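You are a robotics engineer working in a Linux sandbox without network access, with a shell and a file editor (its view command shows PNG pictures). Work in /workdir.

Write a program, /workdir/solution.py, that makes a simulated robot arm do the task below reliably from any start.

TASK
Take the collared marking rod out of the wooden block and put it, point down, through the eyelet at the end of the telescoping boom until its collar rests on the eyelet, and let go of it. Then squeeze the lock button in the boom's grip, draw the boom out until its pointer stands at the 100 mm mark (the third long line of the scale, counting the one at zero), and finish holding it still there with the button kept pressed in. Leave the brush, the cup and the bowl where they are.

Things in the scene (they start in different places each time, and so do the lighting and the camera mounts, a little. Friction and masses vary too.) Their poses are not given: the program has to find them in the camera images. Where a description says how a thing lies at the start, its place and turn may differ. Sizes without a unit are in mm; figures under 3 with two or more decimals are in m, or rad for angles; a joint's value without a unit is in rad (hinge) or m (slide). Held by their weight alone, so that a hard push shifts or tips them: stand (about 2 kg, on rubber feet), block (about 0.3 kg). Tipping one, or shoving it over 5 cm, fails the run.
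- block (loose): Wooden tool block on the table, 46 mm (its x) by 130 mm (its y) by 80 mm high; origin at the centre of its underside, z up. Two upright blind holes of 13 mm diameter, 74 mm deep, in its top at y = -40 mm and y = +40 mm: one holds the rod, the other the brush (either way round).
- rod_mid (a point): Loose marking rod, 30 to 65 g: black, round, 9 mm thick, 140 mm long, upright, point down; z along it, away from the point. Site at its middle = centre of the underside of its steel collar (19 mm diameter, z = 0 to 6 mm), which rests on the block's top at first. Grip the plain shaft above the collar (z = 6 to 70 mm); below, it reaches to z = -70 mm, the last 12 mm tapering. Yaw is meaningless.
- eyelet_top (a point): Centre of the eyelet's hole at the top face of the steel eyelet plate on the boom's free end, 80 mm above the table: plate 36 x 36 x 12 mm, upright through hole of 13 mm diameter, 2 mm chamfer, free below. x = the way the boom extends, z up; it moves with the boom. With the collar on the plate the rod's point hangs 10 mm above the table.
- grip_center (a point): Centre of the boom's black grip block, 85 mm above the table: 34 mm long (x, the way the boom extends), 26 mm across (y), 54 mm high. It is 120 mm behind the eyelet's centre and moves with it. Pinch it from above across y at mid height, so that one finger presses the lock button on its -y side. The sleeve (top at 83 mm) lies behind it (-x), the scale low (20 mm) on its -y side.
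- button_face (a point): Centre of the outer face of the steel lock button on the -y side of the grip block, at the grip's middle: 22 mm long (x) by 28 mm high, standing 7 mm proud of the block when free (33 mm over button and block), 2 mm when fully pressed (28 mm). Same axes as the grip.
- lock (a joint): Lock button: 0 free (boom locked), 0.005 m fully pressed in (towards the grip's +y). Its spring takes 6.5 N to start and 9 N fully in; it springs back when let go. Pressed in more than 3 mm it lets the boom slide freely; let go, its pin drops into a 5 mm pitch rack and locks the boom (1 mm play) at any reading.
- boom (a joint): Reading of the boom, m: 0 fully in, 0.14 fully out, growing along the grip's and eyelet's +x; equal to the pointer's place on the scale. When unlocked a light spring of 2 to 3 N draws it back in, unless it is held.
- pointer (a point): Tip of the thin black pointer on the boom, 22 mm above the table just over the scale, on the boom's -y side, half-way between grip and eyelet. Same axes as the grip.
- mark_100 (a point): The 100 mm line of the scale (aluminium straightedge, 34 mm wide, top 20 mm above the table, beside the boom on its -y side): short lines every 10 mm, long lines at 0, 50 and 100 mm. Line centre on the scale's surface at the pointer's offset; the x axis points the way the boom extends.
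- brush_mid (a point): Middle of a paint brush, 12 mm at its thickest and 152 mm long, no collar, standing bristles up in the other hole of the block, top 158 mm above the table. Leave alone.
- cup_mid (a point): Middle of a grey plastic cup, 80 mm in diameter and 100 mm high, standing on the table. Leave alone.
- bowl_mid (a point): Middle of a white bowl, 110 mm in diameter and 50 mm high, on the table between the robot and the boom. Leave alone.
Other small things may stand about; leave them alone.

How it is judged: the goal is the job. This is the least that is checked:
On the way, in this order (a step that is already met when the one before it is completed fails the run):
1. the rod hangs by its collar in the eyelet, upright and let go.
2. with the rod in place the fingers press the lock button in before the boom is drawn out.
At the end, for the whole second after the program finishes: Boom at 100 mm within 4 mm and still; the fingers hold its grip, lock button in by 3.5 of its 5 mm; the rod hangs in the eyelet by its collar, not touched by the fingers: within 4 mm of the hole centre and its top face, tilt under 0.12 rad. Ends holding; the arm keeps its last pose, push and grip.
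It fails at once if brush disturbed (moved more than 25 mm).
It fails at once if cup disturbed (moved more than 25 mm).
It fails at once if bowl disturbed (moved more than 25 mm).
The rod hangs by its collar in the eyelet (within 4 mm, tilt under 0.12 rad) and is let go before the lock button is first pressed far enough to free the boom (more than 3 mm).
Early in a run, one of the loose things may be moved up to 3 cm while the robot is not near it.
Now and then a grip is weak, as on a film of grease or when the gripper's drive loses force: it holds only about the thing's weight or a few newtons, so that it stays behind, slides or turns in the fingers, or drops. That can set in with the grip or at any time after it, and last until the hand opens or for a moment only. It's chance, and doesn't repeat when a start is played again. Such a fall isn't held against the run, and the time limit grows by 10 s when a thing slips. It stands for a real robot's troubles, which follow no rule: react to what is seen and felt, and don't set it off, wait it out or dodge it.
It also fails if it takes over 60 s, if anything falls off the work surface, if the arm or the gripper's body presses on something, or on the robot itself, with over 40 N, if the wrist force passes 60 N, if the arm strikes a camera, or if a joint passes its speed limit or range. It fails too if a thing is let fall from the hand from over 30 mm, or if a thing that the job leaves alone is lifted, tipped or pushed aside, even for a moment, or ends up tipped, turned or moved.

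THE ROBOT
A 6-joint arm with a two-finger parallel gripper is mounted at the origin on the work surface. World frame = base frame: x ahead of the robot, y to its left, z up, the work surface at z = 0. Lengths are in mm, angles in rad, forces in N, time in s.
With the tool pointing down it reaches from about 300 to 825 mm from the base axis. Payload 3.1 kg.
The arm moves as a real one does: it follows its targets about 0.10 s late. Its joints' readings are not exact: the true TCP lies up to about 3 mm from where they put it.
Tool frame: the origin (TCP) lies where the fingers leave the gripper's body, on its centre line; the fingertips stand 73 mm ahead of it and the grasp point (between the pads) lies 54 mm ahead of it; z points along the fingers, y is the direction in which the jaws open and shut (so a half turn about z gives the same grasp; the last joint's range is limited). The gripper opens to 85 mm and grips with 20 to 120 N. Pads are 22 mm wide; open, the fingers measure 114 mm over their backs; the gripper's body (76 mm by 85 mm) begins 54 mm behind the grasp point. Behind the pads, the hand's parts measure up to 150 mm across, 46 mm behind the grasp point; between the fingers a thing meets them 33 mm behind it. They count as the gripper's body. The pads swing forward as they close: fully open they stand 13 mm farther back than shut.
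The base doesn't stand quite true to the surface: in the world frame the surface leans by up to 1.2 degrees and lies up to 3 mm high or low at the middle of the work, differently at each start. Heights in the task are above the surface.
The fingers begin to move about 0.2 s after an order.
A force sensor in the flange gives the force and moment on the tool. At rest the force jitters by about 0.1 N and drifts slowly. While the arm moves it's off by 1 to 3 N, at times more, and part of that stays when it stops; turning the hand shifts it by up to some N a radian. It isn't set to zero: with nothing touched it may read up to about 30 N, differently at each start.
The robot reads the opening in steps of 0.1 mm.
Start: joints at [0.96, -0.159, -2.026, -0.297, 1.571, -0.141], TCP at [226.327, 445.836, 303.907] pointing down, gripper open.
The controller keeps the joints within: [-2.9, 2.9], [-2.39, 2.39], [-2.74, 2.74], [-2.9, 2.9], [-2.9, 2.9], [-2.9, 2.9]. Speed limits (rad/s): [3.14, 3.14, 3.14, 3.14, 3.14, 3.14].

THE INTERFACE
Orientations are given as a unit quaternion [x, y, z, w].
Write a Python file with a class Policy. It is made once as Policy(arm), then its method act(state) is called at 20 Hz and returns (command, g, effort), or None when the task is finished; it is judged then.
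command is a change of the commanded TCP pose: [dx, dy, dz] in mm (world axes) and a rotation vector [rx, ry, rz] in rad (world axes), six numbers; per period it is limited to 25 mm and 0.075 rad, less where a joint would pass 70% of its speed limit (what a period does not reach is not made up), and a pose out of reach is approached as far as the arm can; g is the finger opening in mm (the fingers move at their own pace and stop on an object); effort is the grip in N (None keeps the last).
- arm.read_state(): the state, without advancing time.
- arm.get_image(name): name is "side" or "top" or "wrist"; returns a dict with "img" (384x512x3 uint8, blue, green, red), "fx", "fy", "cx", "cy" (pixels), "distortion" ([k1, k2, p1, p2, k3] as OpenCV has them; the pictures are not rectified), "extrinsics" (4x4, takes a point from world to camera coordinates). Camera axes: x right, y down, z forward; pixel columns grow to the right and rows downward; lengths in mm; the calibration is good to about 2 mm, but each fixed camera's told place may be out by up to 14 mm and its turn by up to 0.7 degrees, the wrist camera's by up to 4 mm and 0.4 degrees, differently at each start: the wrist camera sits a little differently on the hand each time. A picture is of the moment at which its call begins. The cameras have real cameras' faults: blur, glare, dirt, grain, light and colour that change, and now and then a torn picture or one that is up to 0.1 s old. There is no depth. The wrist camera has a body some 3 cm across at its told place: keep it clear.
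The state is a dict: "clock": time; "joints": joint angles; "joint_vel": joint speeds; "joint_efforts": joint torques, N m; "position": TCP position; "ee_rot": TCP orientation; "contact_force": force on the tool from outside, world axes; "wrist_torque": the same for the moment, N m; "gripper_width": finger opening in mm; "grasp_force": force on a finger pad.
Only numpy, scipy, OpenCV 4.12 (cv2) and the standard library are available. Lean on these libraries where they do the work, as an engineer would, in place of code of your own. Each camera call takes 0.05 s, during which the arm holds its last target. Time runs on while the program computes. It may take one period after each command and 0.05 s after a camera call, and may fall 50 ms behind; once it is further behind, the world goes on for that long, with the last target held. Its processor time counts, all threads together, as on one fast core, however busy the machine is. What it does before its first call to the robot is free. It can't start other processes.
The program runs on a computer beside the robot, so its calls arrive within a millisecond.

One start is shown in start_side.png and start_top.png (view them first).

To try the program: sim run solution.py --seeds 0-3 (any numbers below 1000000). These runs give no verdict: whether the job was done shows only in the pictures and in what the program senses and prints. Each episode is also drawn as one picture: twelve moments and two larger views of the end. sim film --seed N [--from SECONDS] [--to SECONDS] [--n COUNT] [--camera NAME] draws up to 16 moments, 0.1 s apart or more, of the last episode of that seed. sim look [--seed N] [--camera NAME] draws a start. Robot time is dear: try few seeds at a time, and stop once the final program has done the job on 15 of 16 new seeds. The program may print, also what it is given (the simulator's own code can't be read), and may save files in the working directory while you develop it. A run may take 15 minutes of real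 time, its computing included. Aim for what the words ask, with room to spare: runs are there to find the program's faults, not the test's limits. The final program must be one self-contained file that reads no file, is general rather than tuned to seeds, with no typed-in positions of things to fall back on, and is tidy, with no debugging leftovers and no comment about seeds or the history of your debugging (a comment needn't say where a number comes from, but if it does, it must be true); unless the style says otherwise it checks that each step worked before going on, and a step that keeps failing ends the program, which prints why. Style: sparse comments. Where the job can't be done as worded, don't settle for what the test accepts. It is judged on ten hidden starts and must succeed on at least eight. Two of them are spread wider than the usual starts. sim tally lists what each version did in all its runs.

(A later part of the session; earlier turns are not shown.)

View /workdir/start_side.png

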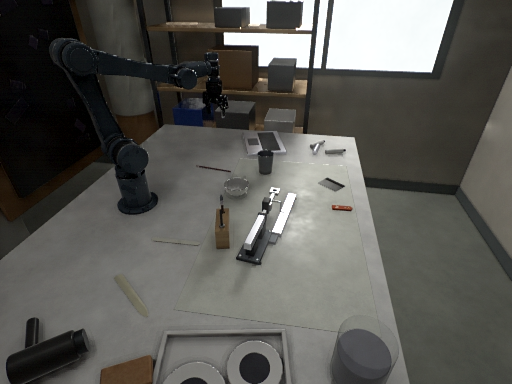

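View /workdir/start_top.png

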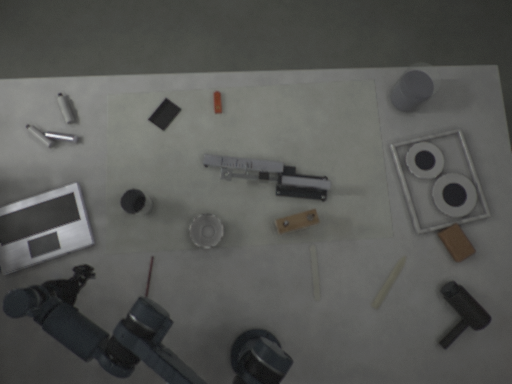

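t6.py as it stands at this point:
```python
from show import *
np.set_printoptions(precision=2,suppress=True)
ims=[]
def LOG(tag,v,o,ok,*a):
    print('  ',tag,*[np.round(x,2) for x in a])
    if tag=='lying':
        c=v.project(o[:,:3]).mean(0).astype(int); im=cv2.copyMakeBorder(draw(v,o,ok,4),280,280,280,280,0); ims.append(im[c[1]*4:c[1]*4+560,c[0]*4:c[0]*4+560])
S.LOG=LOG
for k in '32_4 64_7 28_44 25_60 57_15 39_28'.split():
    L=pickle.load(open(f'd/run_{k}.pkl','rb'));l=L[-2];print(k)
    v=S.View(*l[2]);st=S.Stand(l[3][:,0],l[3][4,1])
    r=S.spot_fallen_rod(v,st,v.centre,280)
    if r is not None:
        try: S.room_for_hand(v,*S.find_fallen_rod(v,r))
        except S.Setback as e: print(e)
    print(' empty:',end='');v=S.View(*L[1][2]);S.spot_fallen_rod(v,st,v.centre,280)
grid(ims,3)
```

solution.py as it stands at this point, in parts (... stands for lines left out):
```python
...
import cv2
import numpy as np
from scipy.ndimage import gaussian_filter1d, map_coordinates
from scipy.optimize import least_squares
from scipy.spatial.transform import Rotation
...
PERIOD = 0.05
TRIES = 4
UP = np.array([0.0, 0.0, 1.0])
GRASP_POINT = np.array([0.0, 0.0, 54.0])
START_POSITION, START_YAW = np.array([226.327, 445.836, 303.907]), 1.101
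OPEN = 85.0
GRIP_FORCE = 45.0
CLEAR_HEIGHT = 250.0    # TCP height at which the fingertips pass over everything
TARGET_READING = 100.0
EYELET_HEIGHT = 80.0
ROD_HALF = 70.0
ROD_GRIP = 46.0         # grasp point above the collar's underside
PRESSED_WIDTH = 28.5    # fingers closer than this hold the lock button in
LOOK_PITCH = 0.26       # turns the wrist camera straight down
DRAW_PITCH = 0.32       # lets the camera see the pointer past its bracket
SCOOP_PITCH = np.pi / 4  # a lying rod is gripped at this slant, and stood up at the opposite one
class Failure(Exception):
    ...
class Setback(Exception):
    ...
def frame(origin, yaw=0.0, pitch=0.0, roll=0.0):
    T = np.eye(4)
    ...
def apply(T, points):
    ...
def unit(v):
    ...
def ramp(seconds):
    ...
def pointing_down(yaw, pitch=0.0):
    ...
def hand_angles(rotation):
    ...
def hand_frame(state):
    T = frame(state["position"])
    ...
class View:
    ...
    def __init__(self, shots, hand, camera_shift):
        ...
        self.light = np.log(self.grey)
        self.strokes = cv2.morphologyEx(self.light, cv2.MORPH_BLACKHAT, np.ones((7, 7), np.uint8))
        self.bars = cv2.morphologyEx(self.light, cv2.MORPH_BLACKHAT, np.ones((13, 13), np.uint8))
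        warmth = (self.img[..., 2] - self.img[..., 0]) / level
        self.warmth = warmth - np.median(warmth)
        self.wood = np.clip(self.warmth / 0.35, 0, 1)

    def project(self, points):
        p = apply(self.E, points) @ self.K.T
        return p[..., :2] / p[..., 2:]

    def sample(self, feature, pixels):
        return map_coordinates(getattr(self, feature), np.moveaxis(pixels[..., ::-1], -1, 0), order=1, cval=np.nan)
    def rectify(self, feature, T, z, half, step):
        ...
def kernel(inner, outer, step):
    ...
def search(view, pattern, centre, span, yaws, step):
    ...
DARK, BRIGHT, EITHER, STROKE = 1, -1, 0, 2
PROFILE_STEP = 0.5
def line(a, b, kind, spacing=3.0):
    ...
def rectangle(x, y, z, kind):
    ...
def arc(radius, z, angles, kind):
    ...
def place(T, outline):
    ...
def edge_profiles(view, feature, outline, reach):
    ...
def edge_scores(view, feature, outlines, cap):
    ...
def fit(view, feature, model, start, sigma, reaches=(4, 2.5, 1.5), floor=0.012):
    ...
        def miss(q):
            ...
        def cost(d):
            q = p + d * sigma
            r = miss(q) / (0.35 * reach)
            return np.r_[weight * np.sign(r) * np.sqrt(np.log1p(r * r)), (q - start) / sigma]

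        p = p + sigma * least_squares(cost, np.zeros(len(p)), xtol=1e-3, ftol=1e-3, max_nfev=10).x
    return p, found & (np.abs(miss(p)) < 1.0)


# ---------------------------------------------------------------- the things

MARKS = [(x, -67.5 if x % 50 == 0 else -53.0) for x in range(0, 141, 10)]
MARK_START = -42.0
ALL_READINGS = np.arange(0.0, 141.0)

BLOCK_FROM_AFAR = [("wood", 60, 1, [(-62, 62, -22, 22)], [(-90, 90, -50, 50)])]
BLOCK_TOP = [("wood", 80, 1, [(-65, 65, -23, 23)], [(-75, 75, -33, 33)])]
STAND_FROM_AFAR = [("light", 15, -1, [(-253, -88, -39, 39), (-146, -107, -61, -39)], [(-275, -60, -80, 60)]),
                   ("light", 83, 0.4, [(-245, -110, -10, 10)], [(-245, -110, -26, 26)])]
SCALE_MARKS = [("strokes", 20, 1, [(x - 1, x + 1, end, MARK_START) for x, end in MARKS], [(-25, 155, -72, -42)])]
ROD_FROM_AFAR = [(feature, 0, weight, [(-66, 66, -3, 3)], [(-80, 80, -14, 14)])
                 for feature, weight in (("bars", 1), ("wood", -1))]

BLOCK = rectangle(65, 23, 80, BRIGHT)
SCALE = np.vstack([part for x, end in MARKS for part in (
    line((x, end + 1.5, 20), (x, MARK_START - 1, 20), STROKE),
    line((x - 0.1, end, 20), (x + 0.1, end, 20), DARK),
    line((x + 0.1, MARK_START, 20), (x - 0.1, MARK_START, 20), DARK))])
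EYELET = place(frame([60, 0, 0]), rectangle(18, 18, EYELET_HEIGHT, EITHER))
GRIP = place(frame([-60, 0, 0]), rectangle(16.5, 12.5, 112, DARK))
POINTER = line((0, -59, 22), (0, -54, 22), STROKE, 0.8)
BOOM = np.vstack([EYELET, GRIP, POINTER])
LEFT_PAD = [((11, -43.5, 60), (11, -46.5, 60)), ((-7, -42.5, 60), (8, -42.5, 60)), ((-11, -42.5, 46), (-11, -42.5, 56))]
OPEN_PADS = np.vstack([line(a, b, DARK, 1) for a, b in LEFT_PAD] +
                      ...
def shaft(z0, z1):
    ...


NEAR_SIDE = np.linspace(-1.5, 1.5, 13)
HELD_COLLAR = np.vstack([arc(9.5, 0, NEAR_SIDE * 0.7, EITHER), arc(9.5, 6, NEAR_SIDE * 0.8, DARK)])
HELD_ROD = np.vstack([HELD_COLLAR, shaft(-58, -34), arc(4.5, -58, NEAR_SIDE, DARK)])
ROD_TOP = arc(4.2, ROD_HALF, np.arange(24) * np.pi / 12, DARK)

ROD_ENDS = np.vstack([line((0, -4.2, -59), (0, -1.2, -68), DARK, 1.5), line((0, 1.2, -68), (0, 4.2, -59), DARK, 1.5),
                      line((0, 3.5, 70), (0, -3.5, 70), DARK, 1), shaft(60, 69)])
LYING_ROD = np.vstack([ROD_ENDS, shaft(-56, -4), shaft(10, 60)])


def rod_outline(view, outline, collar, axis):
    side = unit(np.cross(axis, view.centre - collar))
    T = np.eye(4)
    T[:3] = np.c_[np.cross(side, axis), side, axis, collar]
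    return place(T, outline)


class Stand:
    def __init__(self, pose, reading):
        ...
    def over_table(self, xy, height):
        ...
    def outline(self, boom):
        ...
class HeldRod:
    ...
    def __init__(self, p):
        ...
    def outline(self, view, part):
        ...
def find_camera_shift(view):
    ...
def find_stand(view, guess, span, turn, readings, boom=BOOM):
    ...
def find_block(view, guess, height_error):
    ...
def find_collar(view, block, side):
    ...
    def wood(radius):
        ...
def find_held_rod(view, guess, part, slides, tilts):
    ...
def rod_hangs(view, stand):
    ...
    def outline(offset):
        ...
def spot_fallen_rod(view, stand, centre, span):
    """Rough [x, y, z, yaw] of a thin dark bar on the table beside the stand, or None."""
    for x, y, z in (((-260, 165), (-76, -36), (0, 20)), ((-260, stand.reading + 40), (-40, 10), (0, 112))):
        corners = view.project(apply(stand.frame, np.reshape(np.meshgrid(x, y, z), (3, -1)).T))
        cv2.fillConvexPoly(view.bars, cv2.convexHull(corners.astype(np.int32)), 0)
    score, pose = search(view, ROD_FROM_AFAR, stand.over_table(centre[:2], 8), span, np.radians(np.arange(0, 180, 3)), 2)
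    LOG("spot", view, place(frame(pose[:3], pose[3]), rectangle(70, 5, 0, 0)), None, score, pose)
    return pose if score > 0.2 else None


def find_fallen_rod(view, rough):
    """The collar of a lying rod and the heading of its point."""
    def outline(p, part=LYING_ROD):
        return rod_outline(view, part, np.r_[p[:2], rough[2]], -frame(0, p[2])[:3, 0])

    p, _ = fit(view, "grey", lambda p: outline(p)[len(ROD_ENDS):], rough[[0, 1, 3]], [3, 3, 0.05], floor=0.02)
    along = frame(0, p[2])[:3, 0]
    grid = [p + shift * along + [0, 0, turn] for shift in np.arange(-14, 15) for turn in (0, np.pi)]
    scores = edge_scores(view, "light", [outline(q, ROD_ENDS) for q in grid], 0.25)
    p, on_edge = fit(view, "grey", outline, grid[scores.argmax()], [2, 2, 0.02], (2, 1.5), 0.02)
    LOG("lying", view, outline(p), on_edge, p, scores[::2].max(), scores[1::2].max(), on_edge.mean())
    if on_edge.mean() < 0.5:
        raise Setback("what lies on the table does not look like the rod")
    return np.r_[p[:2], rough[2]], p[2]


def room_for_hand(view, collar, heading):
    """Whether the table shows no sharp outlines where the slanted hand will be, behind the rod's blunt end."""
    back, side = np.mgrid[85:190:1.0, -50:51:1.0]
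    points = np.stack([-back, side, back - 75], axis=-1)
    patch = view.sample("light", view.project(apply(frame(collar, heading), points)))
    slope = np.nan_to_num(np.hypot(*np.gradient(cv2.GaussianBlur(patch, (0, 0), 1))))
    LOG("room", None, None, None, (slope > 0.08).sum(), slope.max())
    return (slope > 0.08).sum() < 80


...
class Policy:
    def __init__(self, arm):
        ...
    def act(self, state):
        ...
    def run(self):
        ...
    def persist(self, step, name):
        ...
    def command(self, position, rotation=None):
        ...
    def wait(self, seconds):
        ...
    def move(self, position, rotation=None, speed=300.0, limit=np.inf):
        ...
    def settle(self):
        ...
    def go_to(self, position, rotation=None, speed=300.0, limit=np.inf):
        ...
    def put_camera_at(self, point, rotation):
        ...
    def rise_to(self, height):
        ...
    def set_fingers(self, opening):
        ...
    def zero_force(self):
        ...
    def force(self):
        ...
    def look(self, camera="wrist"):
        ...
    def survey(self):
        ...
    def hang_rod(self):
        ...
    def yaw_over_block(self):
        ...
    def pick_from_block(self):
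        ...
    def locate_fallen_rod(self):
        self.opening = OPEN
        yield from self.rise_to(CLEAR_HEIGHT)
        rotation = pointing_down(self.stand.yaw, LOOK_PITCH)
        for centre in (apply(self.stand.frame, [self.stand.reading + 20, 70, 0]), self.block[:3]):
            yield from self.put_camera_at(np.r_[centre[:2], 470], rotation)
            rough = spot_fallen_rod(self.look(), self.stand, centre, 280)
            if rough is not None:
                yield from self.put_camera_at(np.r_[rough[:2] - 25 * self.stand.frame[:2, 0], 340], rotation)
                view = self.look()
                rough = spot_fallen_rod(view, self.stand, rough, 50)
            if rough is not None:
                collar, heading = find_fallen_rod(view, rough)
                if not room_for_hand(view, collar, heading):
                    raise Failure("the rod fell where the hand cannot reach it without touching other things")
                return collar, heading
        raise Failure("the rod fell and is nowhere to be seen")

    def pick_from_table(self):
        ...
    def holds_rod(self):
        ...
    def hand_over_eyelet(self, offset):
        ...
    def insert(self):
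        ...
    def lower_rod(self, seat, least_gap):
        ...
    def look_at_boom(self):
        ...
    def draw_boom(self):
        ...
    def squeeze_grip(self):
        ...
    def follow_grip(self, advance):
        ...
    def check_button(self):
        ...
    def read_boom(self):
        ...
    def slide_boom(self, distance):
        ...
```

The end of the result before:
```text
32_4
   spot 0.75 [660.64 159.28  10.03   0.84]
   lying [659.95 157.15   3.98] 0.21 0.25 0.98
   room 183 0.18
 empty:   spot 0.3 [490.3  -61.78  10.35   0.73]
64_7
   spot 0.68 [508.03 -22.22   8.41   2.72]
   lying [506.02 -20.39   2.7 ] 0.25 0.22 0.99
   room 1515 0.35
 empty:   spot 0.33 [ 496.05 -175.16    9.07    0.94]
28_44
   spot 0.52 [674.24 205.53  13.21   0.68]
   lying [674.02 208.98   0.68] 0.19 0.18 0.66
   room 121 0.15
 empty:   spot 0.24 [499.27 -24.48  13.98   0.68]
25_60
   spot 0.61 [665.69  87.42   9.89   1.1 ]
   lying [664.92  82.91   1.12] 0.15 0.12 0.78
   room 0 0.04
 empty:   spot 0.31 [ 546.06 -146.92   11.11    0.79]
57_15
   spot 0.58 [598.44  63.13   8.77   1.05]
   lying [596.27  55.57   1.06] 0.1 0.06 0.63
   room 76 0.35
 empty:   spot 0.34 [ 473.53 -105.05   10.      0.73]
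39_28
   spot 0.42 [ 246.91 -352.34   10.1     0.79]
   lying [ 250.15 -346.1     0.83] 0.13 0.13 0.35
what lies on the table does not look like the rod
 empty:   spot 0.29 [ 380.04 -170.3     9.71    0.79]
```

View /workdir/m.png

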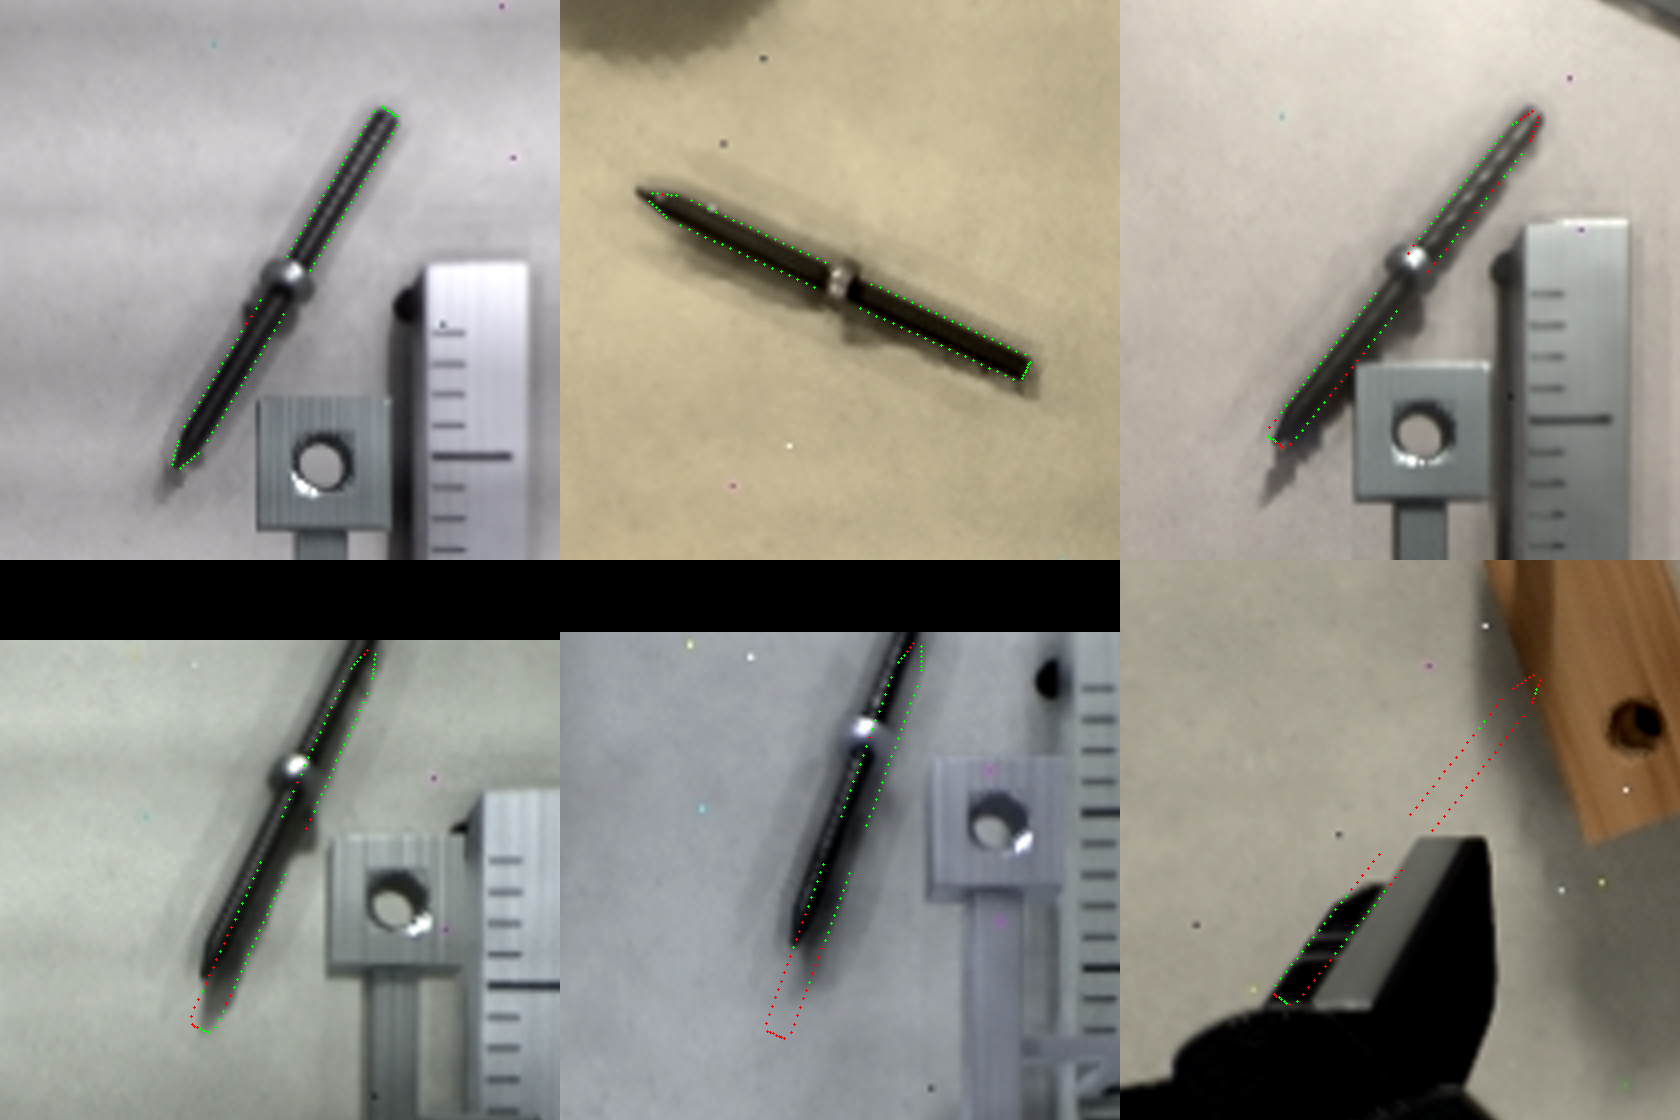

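```bash
cd /workdir; python3 - <<'E'
s=open('solution.py').read()
def rep(a,b):
    global s
    assert s.count(a)==1,a
    s=s.replace(a,b)
def between(a,b,new):
    global s
    i=s.index(a);j=s.index(b,i) if b else len(s)
    s=s[:i]+new+s[j:]
between("\nROD_ENDS =","\n\ndef rod_outline","")
rep('''("wood", -1))]
''','''("wood", -1))]
# Shaft, collar, blunt end and taper, with x towards the point.
LYING_ROD = [("light", 0, -1, [(-70, -8, -3.5, 3.5), (2, 58, -3.5, 3.5)], [(-76, 76, -9, 9)]),
             ("light", 0, 0.3, [(-6, 0, -3, 3)], [(-14, 8, -3, 3)]),
             ("light", 0, -0.3, [(-70, -64, -4, 4)], [(-76, -64, -4, 4)]),
             ("light", 0, 0.3, [(64, 70, 2.5, 4.5), (64, 70, -4.5, -2.5)], [(52, 58, -4, 4)])]
''')
between("    def outline(p, part=LYING_ROD)","def room_for_hand",'''    turns = np.radians(np.arange(-4, 5))
    score, pose = search(view, LYING_ROD, rough[:3], 20, rough[3] + np.r_[turns, turns + np.pi], 0.5)
    LOG("lying", view, place(frame(pose[:3], pose[3]), np.vstack([rectangle(70, 5, 0, 0)[:30], line((0,0,0),(70,0,0),0)])), None, score, pose, search(view, LYING_ROD, rough[:3], 20, pose[3] + turns + np.pi, 0.5)[0])
    if score < 0.4:
        raise Setback("what lies on the table does not look like the rod")
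    return pose[:3], pose[3]


''')
rep('''    for x, y, z in (((-260''','''    view.bars[int(view.project(apply(view.hand, [14, 0, 62]))[1]):] = 0
    for x, y, z in (((-260''')
rep("return pose if score > 0.2","return pose if score > 0.25")
rep("(slope > 0.08).sum() < 80","(slope > 0.08).sum() < 250")
rep('''        for centre in (apply(self.stand.frame, [self.stand.reading + 20, 70, 0]), self.block[:3]):
            yield from self.put_camera_at(np.r_[centre[:2], 470], rotation)
            rough = spot_fallen_rod(self.look(), self.stand, centre, 280)
            if rough is not None:
                yield from self.put_camera_at(np.r_[rough[:2] - 25 * self.stand.frame[:2, 0], 340], rotation)
                view = self.look()
                rough = spot_fallen_rod(view, self.stand, rough, 50)
            if rough is not None:
                collar, heading = find_fallen_rod(view, rough)
                if not room_for_hand(view, collar, heading):
                    raise Failure("the rod fell where the hand cannot reach it without touching other things")
                return collar, heading
''','''        ahead = self.stand.frame[:3, 0]
        for centre in (apply(self.stand.frame, [self.stand.reading + 90, 70, 0]), self.block[:3]):
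            yield from self.put_camera_at(np.r_[(centre - 90 * ahead)[:2], 480], rotation)
            overview = self.look()
            rough = spot_fallen_rod(overview, self.stand, centre, 280)
            if rough is not None:
                height = 340 if np.linalg.norm(rough[:2] - self.block[:2]) < 200 else 280
                yield from self.put_camera_at(np.r_[(rough - 25 * ahead)[:2], height], rotation)
                view = self.look()
                collar, heading = find_fallen_rod(view, rough)
                if not room_for_hand(overview, collar, heading) or not room_for_hand(view, collar, heading):
                    raise Failure("the rod fell where the hand cannot reach it without touching other things")
                return collar, heading
''')
rep('''    patch = view.sample("light", view.project(apply(frame(collar, heading), points)))
''','''    pixels = view.project(apply(frame(collar, heading), points))
    patch = np.where(pixels[..., 1] < view.fingers_row, view.sample("light", pixels), np.nan)
''')
rep("view.bars[int(view.project(apply(view.hand, [14, 0, 62]))[1]):] = 0","view.bars[view.fingers_row:] = 0")
rep('''    def project(self''','''    @property
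    def fingers_row(self):
        """The row of the wrist picture below which the open fingers may show."""
        return int(self.project(apply(self.hand, [14, 0, 62]))[1])

    def project(self''')
open('solution.py','w').write(s)
E
python3 t6.py
```

View /workdir/m.png

```text
32_4
   spot 0.75 [660.64 159.28  10.03   0.84]
   lying 1.38 [667.07 164.93  10.03   0.84] 1.2
   room 0 0.08
 empty:   spot 0.2 [803.37  94.93  10.35   0.05]
64_7
   spot 0.68 [508.03 -22.22   8.41   2.72]
   lying 1.6 [504.61 -20.08   8.41   2.71] 1.43
   room 1109 0.35
 empty:   spot 0.21 [ 393.   -200.57    9.07    0.63]
28_44
   spot 0.52 [674.24 205.53  13.21   0.68]
   lying 0.87 [680.51 214.47  13.21   0.68] 0.72
   room 189 0.15
 empty:   spot 0.22 [833.    97.12  13.98   0.  ]
25_60
   spot 0.61 [665.69  87.42   9.89   1.1 ]
   lying 0.92 [663.75  84.46   9.89   4.28] 0.86
   room 0 0.0
 empty:   spot 0.18 [883.73 135.65  11.11   0.05]
57_15
   spot 0.58 [598.44  63.13   8.77   1.05]
   lying 0.82 [600.11  67.34   8.77   1.08] 0.8
   room 0 0.02
 empty:   spot 0.2 [827.01 132.55  10.     0.05]
39_28
   spot 0.37 [433.46 -92.22  10.1    1.41]
   lying 0.73 [432.59 -97.14  10.1    1.4 ] 0.67
   room 371 0.39
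 empty:   spot 0.13 [354.6   96.5    9.71   0.31]
```

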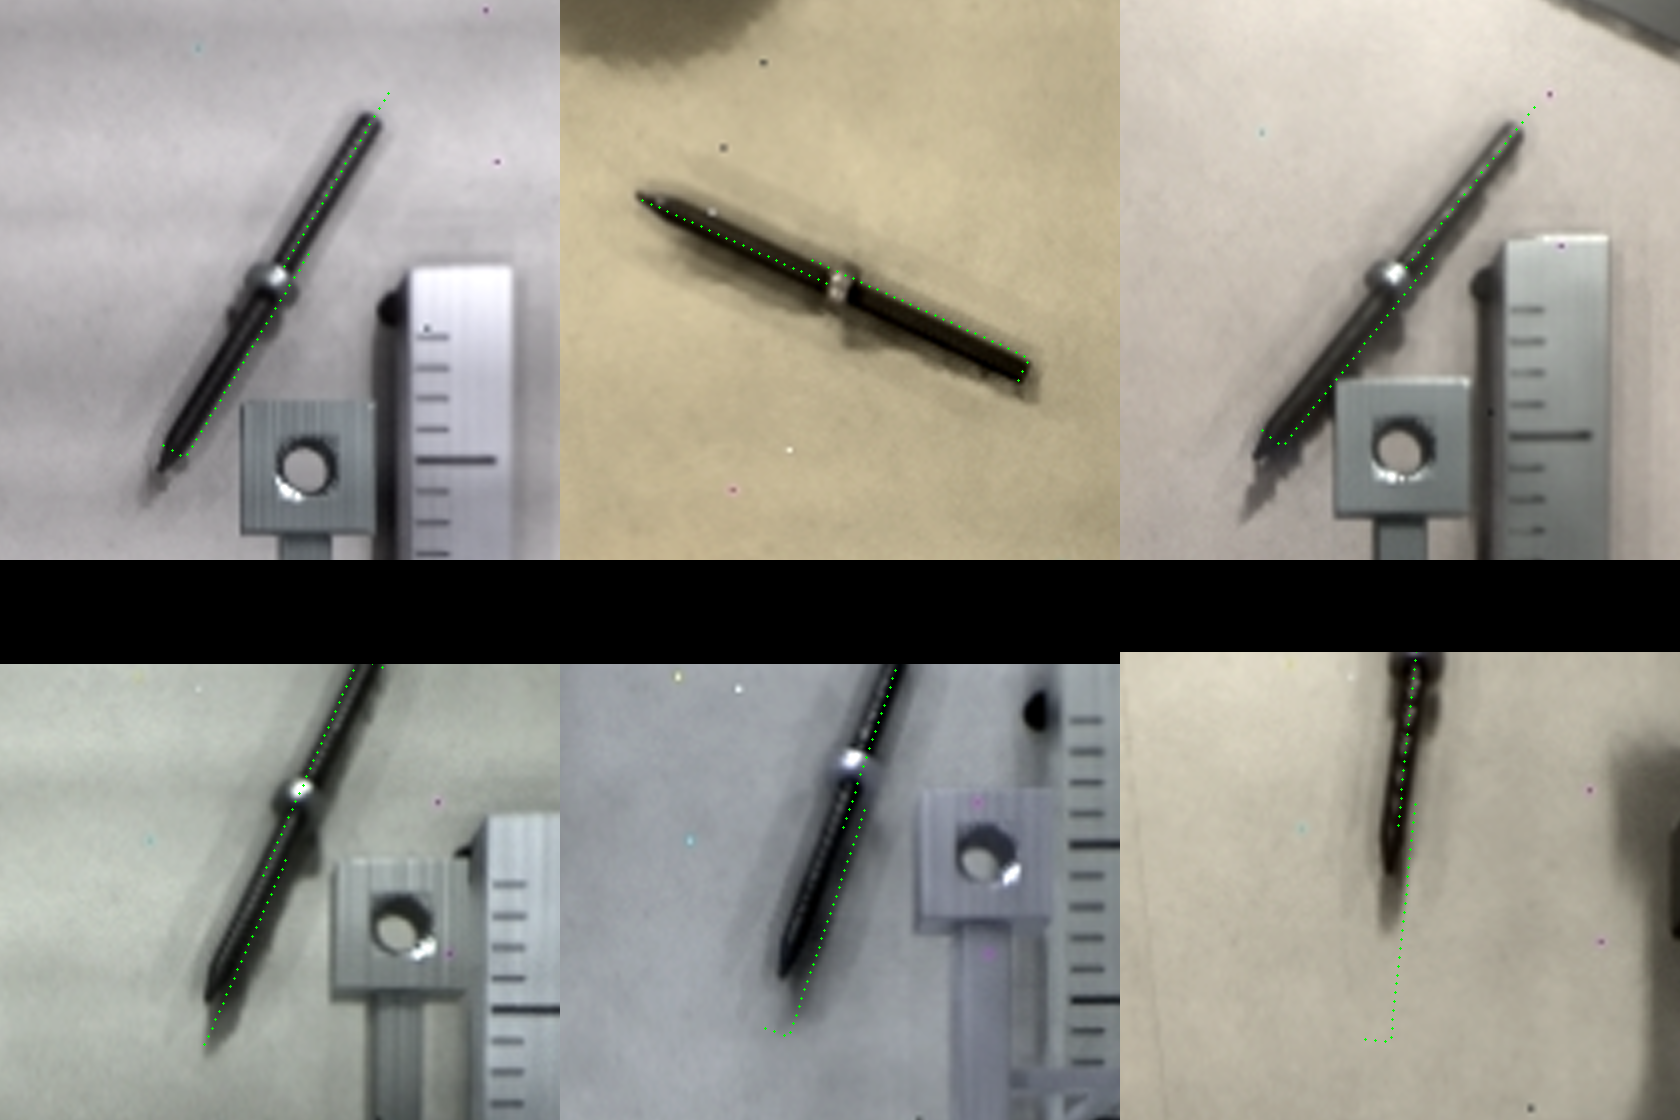

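```bash
cd /workdir; python3 - <<'E'
s=open('solution.py').read()
a=s.index('             ("light", 0, 0.3, [(-6');b=s.index("\nBLOCK = rect")
s=s[:a]+'''             ("light", 0, 0.5, [(-5.5, -0.5, -3, 3)], [(-12, 6, -3, 3)]),
             ("light", 0, -0.4, [(-69, -65, -3.5, 3.5)], [(-75, -71, -3.5, 3.5)]),
             ("light", 0, -0.6, [(62, 68, -1, 1)], [(62, 68, 3, 4), (62, 68, -4, -3)])]
'''+s[b:]
open('solution.py','w').write(s)
E
python3 t6.py | grep lying
cat > exp.py <<'E'

_ins=Policy.insert
def ins(self):
    if hasattr(self,'dropped'):
        yield from _ins(self); return
    self.dropped=1
    n=0; when=int(abs(self.state['contact_force'][0])*100)%3*13+5
    for c in _ins(self):
        n+=1
        if n==when: self.opening=14; print('forced drop',when)
        if n==when+6: self.opening=0
        yield c
Policy.insert=ins
E
cat solution.py exp.py shim.py > dev2.py; sim run dev2.py --seeds 16-16 >out.txt;  sim run dev2.py --seeds 19-20 >>out.txt; grep -v "  at" out.txt | sed -n '/gripped/,/END/p;/^seed/p;/peaks/p' | cut -c1-150
```

```text
   lying 1.55 [662.39 159.73  10.03   3.98] 1.37
   lying 2.06 [504.61 -20.08   8.41   2.71] 1.6
   lying 0.92 [675.46 210.37  13.21   3.82] 0.86
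   lying 0.99 [664.06  83.77   9.89   4.29] 0.91
   lying 0.89 [594.71  57.19   8.77   4.22] 0.87
   lying 0.81 [ 430.88 -108.52   10.1     4.56] 0.72
seed 16: ran (24.33 s, 0.63 s of it while the program computed)
  peaks (forces smoothed over 0.04 s; joint_speed as a share of its limit): {'wrist_N': 3.09, 'joint_speed': 0.43}
     9.56 gripped -0.39 -0.12 46.12 7.62 44.64
    10.31 held [-0.39  0.14 43.71] 1.21 0.12 0.46
    12.1 s, hanging the rod in the eyelet: the rod did not come up with the hand
    13.96 block [ 450.58 -107.98    1.76    1.29] 1.0
    13.96 collar 0.9 [-0.76  0.02] 0.88
    13.96 collar 0.14 [-3.13  2.68] 0.46
    15.31 block [ 450.54 -108.23    1.78    1.29] 0.97
    15.31 collar 0.94 [-0.75 -0.16] 1.0
    17.11 gripped -0.38 -0.18 46.16 7.62 44.51
    17.95 held [-0.38 -0.05 44.03] 0.79 0.13 0.62
    forced drop 31
    21.1 s, hanging the rod in the eyelet: the rod fell from the fingers
    23.03 spot 0.73 [515.61  47.56   9.04   1.83]
    Traceback (most recent call last):
      File "/workdir/dev2.py", line 788, in _a
        try: r = _act(s, state)
                 ~~~~^^^^^^^^^^
      File "/workdir/dev2.py", line 422, in act
        return next(self.steps, None)
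      File "/workdir/dev2.py", line 432, in run
        yield from self.persist(self.hang_rod, "hanging the rod in the eyelet")
      File "/workdir/dev2.py", line 439, in persist
        return (yield from step())
                ^^^^^^^^^^^^^^^^^
      File "/workdir/dev2.py", line 537, in hang_rod
        yield from self.pick_from_table() if self.rod_out else self.pick_from_block()
      File "/workdir/dev2.py", line 607, in pick_from_table
        collar, heading = yield from self.locate_fallen_rod()
                          ^^^^^^^^^^^^^^^^^^^^^^^^^^^^^^^^^^^
      File "/workdir/dev2.py", line 598, in locate_fallen_rod
        yield from self.put_camera_at(np.r_[(rough - 25 * ahead)[:2], height], rotation)
                                             ~~~~~~^~~~~~~~~~~~
    ValueError: operands could not be broadcast together with shapes (4,) (3,) 
    
    END 22.8 32_4
seed 16 drawn, picture: /workdir/pics/film_33_16.png
seed 19: ran (18.87 s, 0.52 s of it while the program computed)
  peaks (forces smoothed over 0.04 s; joint_speed as a share of its limit): {'wrist_N': 2.19, 'joint_speed': 0.32}
    10.66 gripped 0.41 0.13 46.14 7.62 44.59
    11.41 held [ 0.45  0.16 42.21] -0.46 0.14 0.65
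    forced drop 31
    14.7 s, hanging the rod in the eyelet: the rod fell from the fingers
    17.57 spot 0.71 [690.87 108.16  10.75   0.89]
    Traceback (most recent call last):
      File "/workdir/dev2.py", line 788, in _a
        try: r = _act(s, state)
                 ~~~~^^^^^^^^^^
      File "/workdir/dev2.py", line 422, in act
        return next(self.steps, None)
      File "/workdir/dev2.py", line 432, in run
        yield from self.persist(self.hang_rod, "hanging the rod in the eyelet")
      File "/workdir/dev2.py", line 439, in persist
        return (yield from step())
                ^^^^^^^^^^^^^^^^^
      File "/workdir/dev2.py", line 537, in hang_rod
        yield from self.pick_from_table() if self.rod_out else self.pick_from_block()
      File "/workdir/dev2.py", line 607, in pick_from_table
        collar, heading = yield from self.locate_fallen_rod()
                          ^^^^^^^^^^^^^^^^^^^^^^^^^^^^^^^^^^^
      File "/workdir/dev2.py", line 598, in locate_fallen_rod
        yield from self.put_camera_at(np.r_[(rough - 25 * ahead)[:2], height], rotation)
                                             ~~~~~~^~~~~~~~~~~~
    ValueError: operands could not be broadcast together with shapes (4,) (3,) 
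    
    END 17.3 25_60
seed 20: ran (17.63 s, 0.73 s of it while the program computed)
  peaks (forces smoothed over 0.04 s; joint_speed as a share of its limit): {'wrist_N': 2.84, 'joint_speed': 0.25}
    10.44 gripped 0.9 -0.04 46.23 7.62 44.72
    10.54  !! w 7.6->8.4 f 45->19 [ 461. -147.  180.]
    11.19 held [ 0.88 -0.02 42.23] 1.4 0.15 0.92
    forced drop 5
    14.4 s, hanging the rod in the eyelet: the rod fell from the fingers
    16.33 spot 1.01 [549.12 -12.78  10.55   0.99]
    Traceback (most recent call last):
      File "/workdir/dev2.py", line 788, in _a
        try: r = _act(s, state)
                 ~~~~^^^^^^^^^^
      File "/workdir/dev2.py", line 422, in act
        return next(self.steps, None)
      File "/workdir/dev2.py", line 432, in run
        yield from self.persist(self.hang_rod, "hanging the rod in the eyelet")
      File "/workdir/dev2.py", line 439, in persist
        return (yield from step())
                ^^^^^^^^^^^^^^^^^
      File "/workdir/dev2.py", line 537, in hang_rod
        yield from self.pick_from_table() if self.rod_out else self.pick_from_block()
      File "/workdir/dev2.py", line 607, in pick_from_table
        collar, heading = yield from self.locate_fallen_rod()
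                          ^^^^^^^^^^^^^^^^^^^^^^^^^^^^^^^^^^^
      File "/workdir/dev2.py", line 598, in locate_fallen_rod
        yield from self.put_camera_at(np.r_[(rough - 25 * ahead)[:2], height], rotation)
                                             ~~~~~~^~~~~~~~~~~~
    ValueError: operands could not be broadcast together with shapes (4,) (3,) 
    
    END 16.0 57_15
seed 19 drawn, picture: /workdir/pics/film_35_19.png
seed 20 drawn, picture: /workdir/pics/film_35_20.png
```

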